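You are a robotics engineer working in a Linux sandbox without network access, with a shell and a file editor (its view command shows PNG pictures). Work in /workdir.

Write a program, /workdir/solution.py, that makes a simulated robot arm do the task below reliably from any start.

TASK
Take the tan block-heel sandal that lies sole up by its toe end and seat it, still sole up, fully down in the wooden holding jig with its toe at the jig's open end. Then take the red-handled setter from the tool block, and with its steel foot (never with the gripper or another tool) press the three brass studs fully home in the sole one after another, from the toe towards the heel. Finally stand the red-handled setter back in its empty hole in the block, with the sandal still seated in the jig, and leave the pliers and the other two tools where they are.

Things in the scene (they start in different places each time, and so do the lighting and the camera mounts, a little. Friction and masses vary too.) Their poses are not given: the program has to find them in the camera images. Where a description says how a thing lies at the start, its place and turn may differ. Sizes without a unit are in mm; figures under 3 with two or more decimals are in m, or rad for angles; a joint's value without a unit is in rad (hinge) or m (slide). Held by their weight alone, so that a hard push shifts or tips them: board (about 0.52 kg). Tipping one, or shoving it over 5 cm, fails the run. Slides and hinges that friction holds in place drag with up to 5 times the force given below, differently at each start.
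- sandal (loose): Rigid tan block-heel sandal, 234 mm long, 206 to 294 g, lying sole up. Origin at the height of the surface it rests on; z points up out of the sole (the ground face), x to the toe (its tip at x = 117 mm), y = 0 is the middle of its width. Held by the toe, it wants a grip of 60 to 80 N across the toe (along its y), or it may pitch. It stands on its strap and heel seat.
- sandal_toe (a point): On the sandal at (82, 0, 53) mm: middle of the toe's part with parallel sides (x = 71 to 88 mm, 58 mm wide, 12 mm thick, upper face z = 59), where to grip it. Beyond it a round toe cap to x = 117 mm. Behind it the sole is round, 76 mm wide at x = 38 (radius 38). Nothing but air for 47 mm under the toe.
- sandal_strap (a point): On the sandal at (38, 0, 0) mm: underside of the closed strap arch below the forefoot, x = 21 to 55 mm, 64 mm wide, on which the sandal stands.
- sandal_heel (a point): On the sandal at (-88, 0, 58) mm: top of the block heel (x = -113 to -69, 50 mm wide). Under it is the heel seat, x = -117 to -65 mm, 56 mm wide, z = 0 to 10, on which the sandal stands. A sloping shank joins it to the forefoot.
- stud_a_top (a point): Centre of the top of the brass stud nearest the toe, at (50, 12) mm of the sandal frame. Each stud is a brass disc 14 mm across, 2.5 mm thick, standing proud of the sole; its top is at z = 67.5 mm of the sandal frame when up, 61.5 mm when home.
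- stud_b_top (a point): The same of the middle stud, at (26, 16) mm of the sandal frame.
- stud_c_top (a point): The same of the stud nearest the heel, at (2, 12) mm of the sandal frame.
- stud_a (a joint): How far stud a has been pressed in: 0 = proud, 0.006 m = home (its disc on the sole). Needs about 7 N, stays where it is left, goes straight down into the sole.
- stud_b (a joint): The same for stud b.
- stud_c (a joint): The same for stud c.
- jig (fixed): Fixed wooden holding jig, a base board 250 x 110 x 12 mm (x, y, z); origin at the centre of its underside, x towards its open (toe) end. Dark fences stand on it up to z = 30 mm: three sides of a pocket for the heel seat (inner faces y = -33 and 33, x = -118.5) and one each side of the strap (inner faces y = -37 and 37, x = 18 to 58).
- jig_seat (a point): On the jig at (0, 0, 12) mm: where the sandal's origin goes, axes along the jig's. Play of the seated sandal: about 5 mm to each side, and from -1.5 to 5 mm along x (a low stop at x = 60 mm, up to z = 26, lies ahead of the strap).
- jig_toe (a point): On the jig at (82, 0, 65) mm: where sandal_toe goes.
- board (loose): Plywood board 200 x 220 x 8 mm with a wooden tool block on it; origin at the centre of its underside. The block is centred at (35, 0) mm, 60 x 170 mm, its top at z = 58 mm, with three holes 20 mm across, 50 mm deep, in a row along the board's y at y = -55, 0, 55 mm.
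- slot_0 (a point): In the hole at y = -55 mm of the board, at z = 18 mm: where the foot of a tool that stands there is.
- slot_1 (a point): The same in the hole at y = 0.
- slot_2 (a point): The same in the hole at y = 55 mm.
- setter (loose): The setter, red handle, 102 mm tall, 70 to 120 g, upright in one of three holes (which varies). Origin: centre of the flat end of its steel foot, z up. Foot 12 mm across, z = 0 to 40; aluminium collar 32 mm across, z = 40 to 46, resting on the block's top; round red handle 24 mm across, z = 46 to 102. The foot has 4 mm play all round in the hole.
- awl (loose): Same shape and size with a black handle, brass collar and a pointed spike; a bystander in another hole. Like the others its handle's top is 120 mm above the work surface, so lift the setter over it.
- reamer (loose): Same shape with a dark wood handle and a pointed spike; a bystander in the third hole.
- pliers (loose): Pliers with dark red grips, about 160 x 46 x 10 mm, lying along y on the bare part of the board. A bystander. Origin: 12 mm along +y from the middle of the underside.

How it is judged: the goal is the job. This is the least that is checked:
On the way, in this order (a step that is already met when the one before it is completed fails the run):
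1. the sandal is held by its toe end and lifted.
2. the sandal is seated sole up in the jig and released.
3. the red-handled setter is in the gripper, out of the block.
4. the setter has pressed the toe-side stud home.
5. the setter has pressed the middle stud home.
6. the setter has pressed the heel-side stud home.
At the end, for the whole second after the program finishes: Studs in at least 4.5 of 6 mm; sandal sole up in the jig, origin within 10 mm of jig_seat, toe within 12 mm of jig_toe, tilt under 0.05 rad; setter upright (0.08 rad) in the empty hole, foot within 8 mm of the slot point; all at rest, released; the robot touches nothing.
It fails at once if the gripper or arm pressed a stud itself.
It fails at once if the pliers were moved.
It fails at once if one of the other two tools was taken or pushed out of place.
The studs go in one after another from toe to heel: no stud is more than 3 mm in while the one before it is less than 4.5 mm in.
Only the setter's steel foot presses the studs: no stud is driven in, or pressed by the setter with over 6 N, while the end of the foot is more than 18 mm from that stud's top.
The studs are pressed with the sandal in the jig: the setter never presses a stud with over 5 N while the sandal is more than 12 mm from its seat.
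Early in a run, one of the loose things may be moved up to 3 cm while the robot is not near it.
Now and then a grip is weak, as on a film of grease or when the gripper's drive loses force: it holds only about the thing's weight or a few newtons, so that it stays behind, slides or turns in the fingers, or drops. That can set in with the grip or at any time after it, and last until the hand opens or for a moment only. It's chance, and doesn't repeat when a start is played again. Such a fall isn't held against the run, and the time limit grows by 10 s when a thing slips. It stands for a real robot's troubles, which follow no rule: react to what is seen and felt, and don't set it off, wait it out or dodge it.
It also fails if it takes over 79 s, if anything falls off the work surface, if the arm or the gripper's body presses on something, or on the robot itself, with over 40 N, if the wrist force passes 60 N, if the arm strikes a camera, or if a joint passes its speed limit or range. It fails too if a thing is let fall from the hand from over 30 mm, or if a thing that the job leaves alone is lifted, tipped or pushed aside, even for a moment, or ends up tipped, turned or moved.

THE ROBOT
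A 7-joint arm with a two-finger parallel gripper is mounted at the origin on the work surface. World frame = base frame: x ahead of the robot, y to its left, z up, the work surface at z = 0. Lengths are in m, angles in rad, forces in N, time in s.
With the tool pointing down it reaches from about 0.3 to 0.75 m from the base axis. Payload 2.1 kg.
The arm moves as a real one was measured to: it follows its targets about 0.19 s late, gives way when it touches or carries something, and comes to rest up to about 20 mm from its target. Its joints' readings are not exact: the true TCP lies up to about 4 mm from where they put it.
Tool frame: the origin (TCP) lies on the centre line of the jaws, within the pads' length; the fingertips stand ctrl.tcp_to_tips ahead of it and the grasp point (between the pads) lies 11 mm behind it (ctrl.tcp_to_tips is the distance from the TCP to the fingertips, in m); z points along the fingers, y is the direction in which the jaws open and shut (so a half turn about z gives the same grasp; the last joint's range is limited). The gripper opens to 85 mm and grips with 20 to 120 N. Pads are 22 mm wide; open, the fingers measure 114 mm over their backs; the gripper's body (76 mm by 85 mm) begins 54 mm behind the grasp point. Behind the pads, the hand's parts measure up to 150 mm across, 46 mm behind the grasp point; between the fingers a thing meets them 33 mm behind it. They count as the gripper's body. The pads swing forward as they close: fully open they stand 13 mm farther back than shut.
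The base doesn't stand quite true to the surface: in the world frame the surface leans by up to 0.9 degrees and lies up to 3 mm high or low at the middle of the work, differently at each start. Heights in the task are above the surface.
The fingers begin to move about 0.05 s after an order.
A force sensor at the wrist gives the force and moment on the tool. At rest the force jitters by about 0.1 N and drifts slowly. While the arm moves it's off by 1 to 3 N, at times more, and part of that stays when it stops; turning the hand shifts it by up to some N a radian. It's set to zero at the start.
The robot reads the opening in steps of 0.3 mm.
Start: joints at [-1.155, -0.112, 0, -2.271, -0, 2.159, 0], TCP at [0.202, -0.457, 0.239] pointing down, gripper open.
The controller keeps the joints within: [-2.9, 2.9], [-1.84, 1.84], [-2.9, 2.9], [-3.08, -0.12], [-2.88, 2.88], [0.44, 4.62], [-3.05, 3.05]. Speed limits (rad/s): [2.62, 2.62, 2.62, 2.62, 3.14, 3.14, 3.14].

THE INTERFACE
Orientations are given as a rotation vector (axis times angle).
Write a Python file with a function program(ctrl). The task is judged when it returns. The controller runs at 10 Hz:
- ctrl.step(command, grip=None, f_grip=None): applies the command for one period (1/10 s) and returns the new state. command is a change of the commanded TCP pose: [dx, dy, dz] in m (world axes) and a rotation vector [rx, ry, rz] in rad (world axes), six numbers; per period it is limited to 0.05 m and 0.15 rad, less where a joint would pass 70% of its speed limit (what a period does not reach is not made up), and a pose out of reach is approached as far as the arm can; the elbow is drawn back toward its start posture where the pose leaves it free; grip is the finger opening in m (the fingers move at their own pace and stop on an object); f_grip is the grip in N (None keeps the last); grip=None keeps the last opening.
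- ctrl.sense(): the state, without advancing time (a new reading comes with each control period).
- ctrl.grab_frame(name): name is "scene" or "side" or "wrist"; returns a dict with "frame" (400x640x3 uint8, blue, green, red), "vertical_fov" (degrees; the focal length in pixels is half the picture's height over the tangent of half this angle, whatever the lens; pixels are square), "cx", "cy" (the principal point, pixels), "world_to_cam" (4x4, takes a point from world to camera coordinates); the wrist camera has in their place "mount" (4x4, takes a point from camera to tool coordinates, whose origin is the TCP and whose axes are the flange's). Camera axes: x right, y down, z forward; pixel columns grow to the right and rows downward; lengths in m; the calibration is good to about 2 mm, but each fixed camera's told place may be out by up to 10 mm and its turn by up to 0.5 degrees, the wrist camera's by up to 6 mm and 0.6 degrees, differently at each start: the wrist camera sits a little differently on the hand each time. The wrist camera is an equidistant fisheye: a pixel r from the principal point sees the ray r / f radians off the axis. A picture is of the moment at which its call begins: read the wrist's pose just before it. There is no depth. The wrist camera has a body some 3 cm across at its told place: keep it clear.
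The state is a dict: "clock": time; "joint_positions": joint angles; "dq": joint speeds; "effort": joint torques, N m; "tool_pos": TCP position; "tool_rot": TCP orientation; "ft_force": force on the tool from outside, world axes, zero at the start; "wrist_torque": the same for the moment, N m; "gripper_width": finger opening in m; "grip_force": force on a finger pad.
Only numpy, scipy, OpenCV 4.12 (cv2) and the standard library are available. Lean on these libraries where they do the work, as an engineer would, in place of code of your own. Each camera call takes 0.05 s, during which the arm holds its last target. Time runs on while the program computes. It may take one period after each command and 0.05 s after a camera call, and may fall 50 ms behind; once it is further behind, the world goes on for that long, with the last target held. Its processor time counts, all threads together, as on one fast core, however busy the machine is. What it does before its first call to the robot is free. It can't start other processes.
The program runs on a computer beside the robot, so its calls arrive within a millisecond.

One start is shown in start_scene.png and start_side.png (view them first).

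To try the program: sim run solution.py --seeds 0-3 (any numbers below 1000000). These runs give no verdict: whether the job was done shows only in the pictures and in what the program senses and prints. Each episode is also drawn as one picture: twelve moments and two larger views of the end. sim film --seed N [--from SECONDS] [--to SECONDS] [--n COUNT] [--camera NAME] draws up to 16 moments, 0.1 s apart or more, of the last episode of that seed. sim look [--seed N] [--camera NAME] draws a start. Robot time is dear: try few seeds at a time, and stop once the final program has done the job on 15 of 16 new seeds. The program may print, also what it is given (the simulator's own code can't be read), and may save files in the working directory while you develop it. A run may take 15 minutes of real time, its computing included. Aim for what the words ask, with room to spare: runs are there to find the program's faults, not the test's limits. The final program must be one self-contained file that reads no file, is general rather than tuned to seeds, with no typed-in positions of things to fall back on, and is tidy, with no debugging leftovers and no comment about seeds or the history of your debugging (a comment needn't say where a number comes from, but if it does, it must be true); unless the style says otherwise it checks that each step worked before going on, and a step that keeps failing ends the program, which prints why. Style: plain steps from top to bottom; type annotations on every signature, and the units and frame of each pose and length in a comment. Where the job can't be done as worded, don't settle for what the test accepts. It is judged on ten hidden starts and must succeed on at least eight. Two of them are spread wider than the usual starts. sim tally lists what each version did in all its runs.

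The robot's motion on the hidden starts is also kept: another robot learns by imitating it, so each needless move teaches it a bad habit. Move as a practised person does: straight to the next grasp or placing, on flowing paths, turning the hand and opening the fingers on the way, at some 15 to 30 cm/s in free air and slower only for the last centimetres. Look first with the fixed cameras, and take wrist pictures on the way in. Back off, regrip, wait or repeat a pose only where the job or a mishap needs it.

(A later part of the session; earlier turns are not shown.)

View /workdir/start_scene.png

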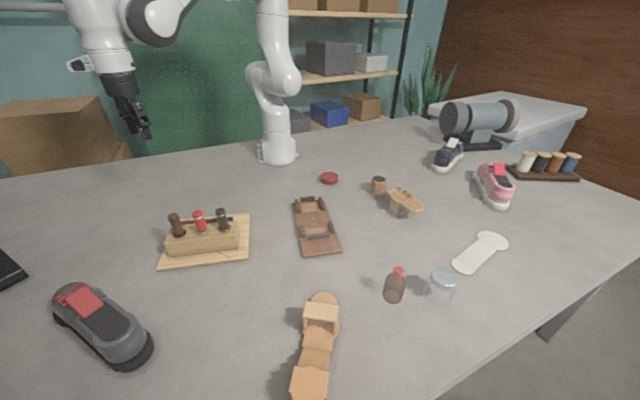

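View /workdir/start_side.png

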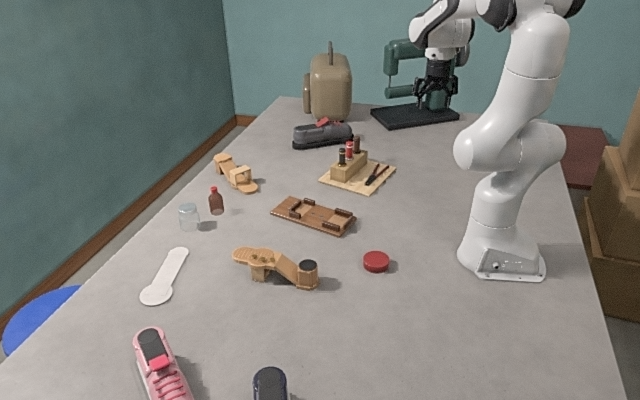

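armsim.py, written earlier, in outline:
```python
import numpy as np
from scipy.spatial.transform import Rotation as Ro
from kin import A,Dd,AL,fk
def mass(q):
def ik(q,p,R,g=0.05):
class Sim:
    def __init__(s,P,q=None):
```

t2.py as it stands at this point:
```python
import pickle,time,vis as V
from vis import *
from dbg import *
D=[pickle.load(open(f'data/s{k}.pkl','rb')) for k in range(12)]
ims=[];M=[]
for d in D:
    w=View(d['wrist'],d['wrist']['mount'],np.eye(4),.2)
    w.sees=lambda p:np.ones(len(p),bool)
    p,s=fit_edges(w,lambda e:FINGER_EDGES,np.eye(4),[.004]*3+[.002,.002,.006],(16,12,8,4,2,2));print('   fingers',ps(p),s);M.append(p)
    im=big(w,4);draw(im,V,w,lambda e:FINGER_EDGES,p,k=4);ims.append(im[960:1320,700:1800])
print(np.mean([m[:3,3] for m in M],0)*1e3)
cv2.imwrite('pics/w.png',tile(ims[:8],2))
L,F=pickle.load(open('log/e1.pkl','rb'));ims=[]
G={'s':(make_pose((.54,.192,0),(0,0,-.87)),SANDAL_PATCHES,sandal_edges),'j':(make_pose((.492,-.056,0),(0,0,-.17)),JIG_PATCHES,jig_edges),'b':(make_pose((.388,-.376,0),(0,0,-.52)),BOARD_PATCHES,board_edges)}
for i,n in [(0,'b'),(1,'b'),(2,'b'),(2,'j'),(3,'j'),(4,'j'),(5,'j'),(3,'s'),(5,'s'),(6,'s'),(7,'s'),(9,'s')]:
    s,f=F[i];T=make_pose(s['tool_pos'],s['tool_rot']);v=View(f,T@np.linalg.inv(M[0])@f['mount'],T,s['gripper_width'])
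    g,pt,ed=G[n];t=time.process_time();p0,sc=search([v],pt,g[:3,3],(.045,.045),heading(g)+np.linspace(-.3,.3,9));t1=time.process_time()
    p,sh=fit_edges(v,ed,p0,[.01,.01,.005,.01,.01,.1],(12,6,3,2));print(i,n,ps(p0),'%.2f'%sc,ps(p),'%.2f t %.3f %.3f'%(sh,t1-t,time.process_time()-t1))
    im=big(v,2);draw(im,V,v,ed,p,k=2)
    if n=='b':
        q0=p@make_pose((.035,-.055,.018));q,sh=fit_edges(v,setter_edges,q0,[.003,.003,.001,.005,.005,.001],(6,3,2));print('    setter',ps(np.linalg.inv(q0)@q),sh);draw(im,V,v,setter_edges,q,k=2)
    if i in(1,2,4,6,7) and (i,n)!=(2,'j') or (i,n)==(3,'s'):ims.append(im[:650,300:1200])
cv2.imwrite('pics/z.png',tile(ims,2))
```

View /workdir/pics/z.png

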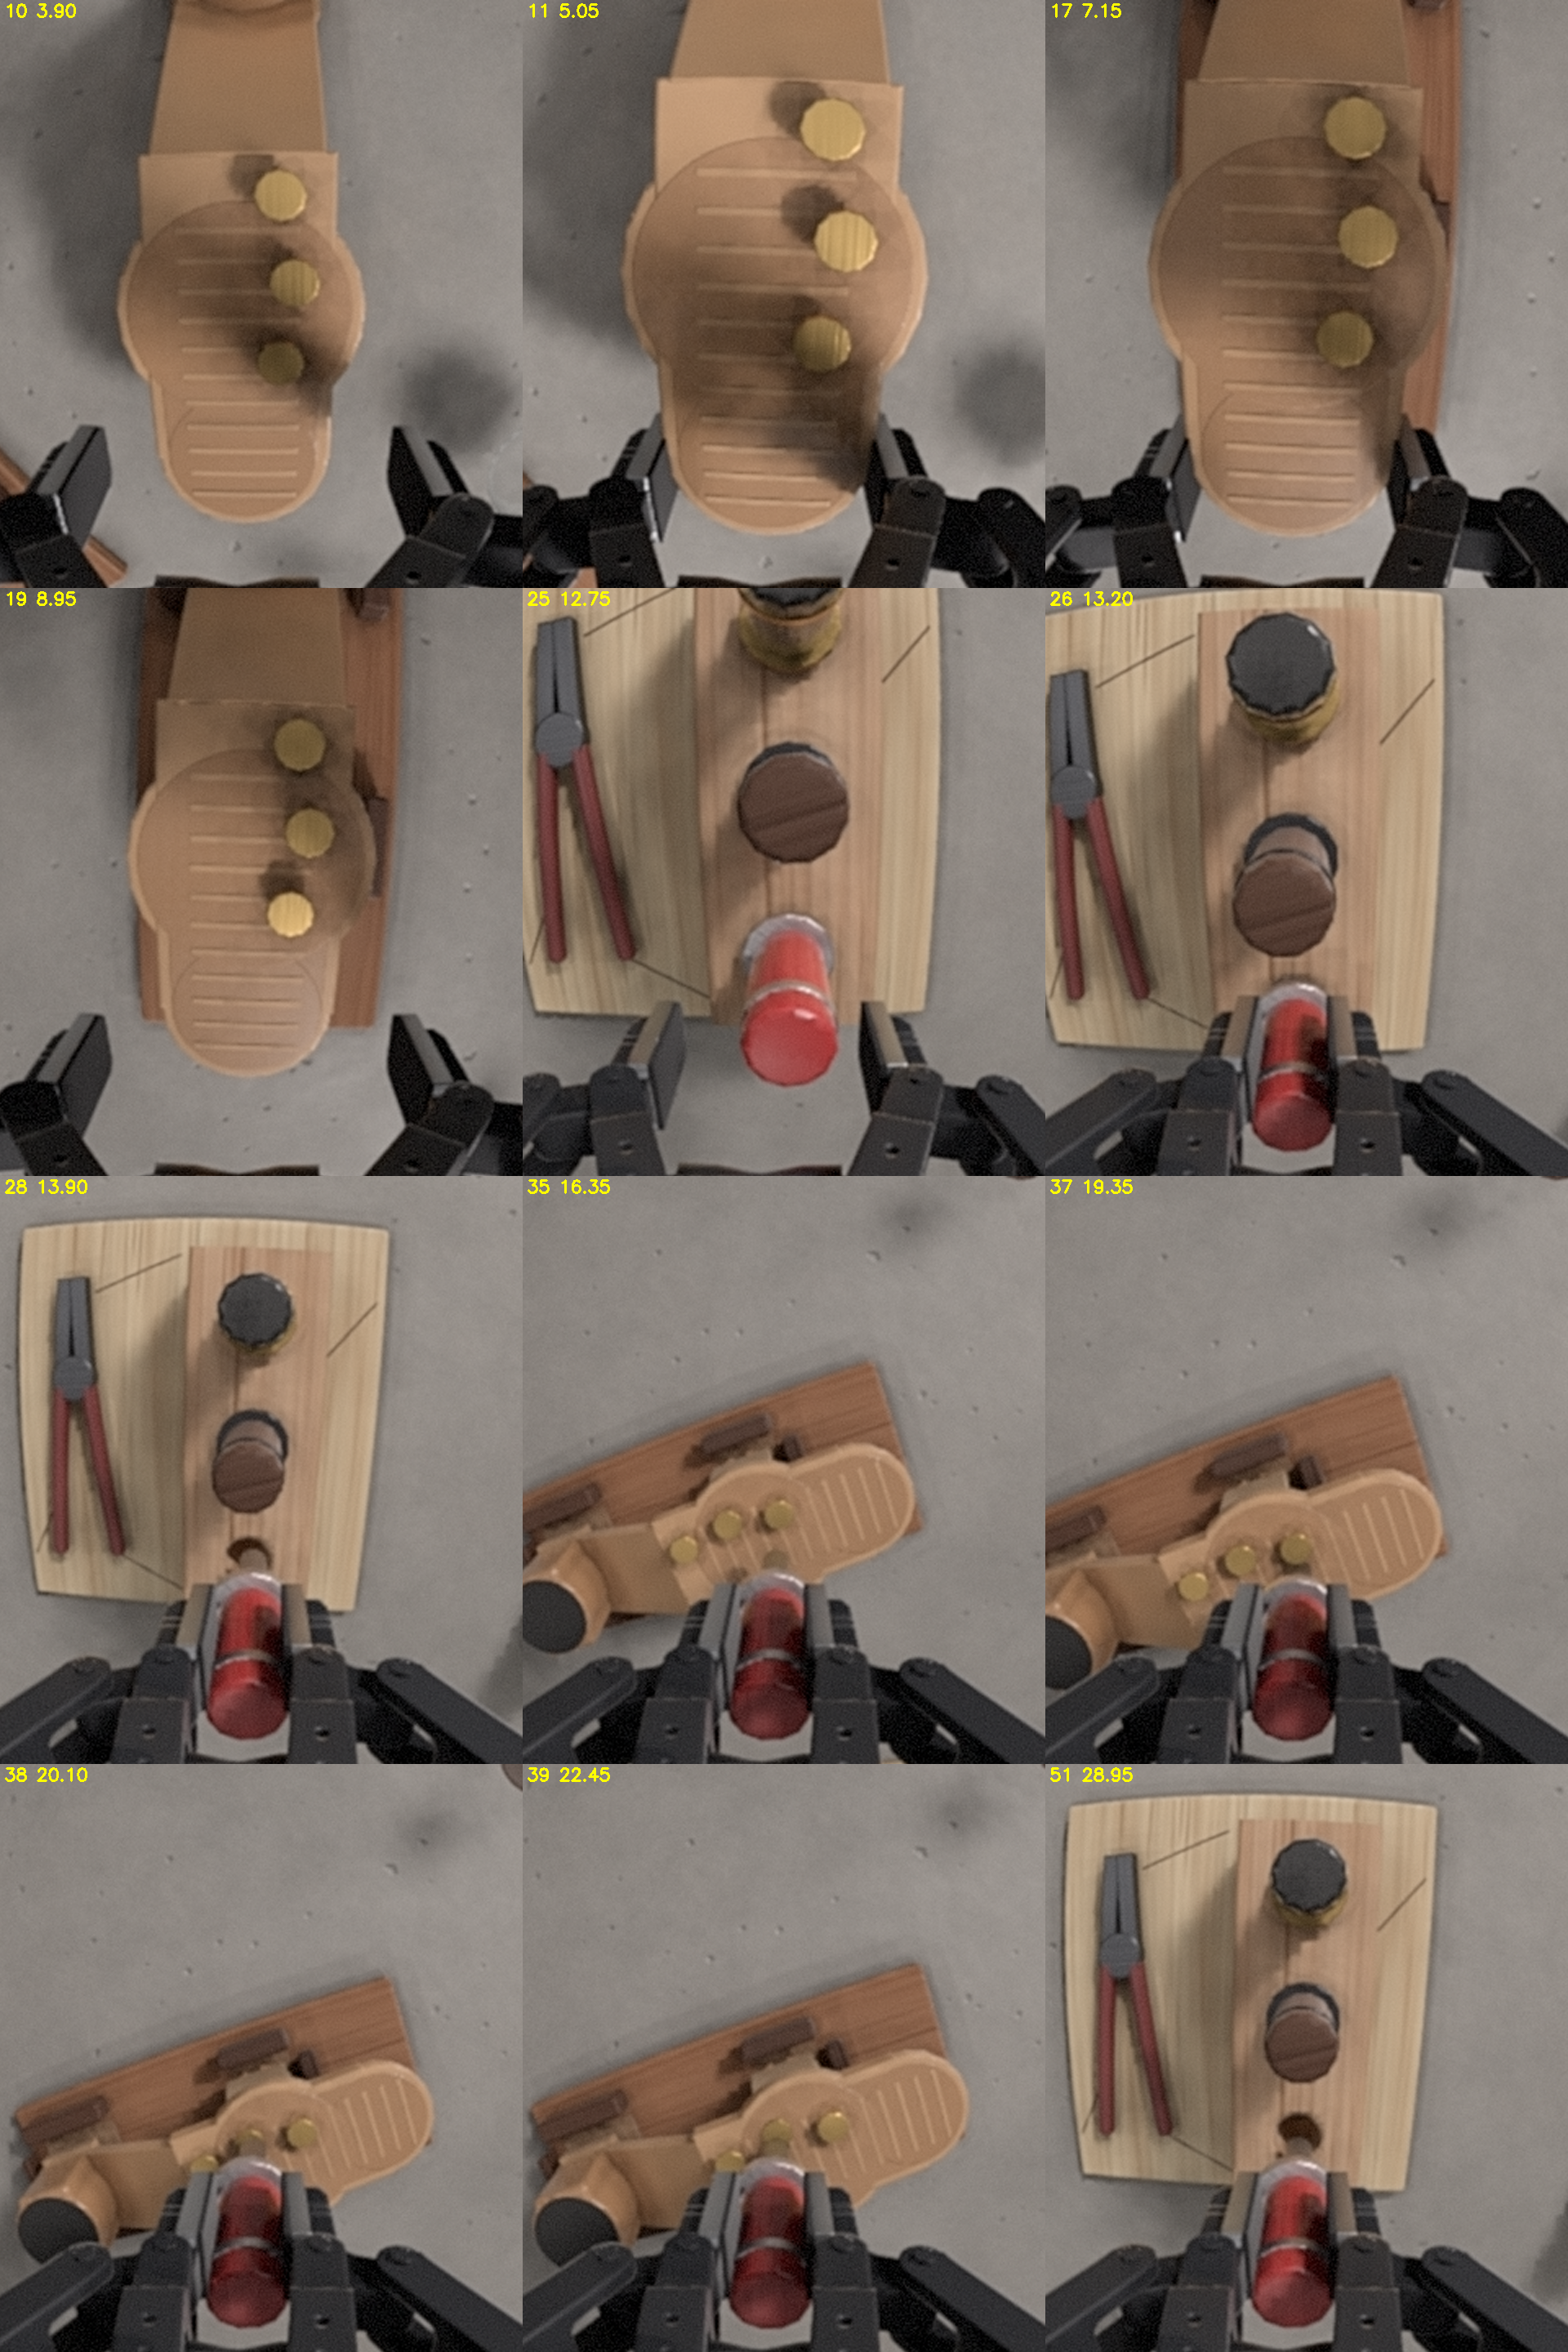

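```bash
cd /workdir; cat > armsim2.py <<'E'
import numpy as np
from armsim import mass,ik,Q0,TL,fk,Ro
# fr7 bias7 Kq7 Dq7 Kx2 Dx2 arm2 mscale delay ramp  Jtcp
N0=np.r_[[.69,1.0,.52,.8,.79,.54,.38],[0,-1.5,0,1,0,.4,0],[40,30,50,25,35,25,10],[4,6,5,5,3,2,1],400,15,37,2,.3,.1,1,.02,.08]
SC=np.r_[[.3]*7,[.7]*7,[10,10,10,8,10,8,3],[2,2,2,2,1,1,.4],200,5,15,.8,.2,.05,.3,.03,.04]
dg=lambda a:a[...,None]*np.eye(a.shape[-1])
def mats(P,M,J):
    K=J.T@dg(np.repeat(P[:,28:30],3,1))@J+dg(P[:,14:21]);D=J.T@dg(np.repeat(P[:,30:32],3,1))@J+dg(P[:,21:28])
    return K,D,M*P[:,34,None,None]+dg(np.repeat(P[:,32:34],[4,3],1))
def adv(P,q,v,t0,t1,ev,M,J,h=.0125):
    # ev: list of (time, qd) commands, last few
    K,D,M=mats(P,M,J);B=M+h*D+h*h*K
    for t in np.arange(t0+h,t1+1e-6,h):
        tg=ev[0][1]+0*q
        for (_,a),(te,b) in zip(ev,ev[1:]): tg=tg+(b-a)*np.clip((t-te-P[:,35:36])/np.abs(P[:,36:37]),0,1)
        r=(M@v[...,None])[...,0]+h*((K@(tg-q)[...,None])[...,0]-P[:,7:14])
        for k in range(4): v=np.linalg.solve(B+h*dg(np.abs(P[:,:7])/np.maximum(np.abs(v),5e-4 if k>0 else .01)),r[...,None])[...,0]
        q=q+h*v
    return q,v
E
cat > fit2.py <<'E'
import pickle,sys
from armsim2 import *
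from multiprocessing import Pool
np.set_printoptions(precision=3,suppress=True,linewidth=200)
def prep(L,ranges):
    q=Q0;out=[]
    for s in L:
        q=ik(q,s['cp'],s['cRm'],.07);s['qd']=q;jp=s['joint_positions'];s['M']=mass(jp);s['J']=fk(jp,.107)[2];s['Jt']=fk(jp,TL)[2]
    for a,b in ranges:
        idx=[i for i,s in enumerate(L) if a<=s['clock']<=b and i>=3]
        for j in range(0,len(idx)-6,20): out.append(L[idx[j]-3:idx[min(j+20,len(idx)-1)]+1])
    return out
L,F=pickle.load(open('log/e1.pkl','rb'))
for s in L:s['cRm']=Ro.from_rotvec(s['cR']).as_matrix()
SEG=prep(L,[(0,26)])
p0,R0,_=fk(Q0,TL);p1,R1,_=fk(np.array([-1.155,-0.1071,0,-2.2742,0,2.1585,0]),TL)
L=pickle.load(open('log/r0.pkl','rb'))['s']
for s in L:s['cp']=s['cmd'][:3,3]+p0-p1;s['cRm']=s['cmd'][:3,:3]@R1.T@R0
SEG+=prep(L,[(0,4.8),(8.3,13),(13.9,17.2),(25.9,29.4),(29.7,32)])
def seg(a):
    P,S=a;q=np.tile(S[3]['joint_positions'],(len(P),1));v=np.tile(S[3]['dq'],(len(P),1));o=[]
    for i in range(4,len(S)):
        s=S[i];q,v=adv(P,q,v,S[i-1]['clock'],s['clock'],[(x['clock']-.1,x['qd']) for x in S[i-3:i+1]],s['M'],s['J'])
        o.append((q-s['joint_positions'])@s['Jt'].T*[1,1,1,.2,.2,.2]*1e3)
    return np.concatenate(o,1)
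pool=Pool(4)
def res(P): return np.concatenate(pool.map(seg,[(P,S) for S in SEG])+[(P-N0)/SC*2],1)
P=N0.copy()
for it in range(12):
    R=res(np.vstack([P,P+np.diag(SC*.02)]));r=R[0];J=((R[1:]-r)/.02).T;w=1/(1+(r/1.5)**2)**.5
    C=np.array([P-SC*np.linalg.solve(J.T*w@J+l*np.eye(len(P)),J.T*w@r) for l in(1,10,100,1e3,1e4)]);c=np.sqrt(1+(res(C)/1.5)**2).sum(1);P=C[c.argmin()];print(c.min(),r[:-len(P)].reshape(-1,6).std(0))
for a,b in((0,7),(7,14),(14,21),(21,28),(28,99)):print(P[a:b])
np.save('P2.npy',P)
E
time OMP_NUM_THREADS=1 python3 fit2.py
```

```text
2564.974197456213 [3.83  6.623 4.074 0.72  0.684 4.352]
2492.1648548749145 [0.802 0.97  0.966 0.315 0.317 0.431]
2490.3496694736004 [0.541 0.637 0.862 0.322 0.301 0.258]
2490.1437905997823 [0.526 0.623 0.858 0.322 0.3   0.256]
2490.117469510011 [0.522 0.62  0.857 0.324 0.3   0.257]
2490.112077307983 [0.522 0.62  0.857 0.324 0.299 0.257]
2490.1115104009214 [0.522 0.619 0.857 0.324 0.299 0.257]
2490.1113666875617 [0.522 0.619 0.857 0.324 0.299 0.257]
2490.1113564851876 [0.522 0.619 0.857 0.324 0.299 0.257]
2490.1113539936264 [0.522 0.619 0.857 0.324 0.299 0.257]
2490.1113537922724 [0.522 0.619 0.857 0.324 0.299 0.257]
2490.111353572352 [0.522 0.619 0.857 0.324 0.299 0.257]
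[0.775 0.96  0.507 0.758 0.94  0.581 0.386]
[-0.228 -1.981  0.397  1.395  0.036  0.509  0.022]
[36.515 24.539 58.117 20.879 36.21  21.631  9.835]
[4.727 6.068 4.93  4.773 2.782 1.952 1.116]
[368.79   14.183  32.211   1.802   0.133   0.044   0.853   0.08    0.086]

real	0m14.979s
user	0m44.498s
sys	0m0.326s
```

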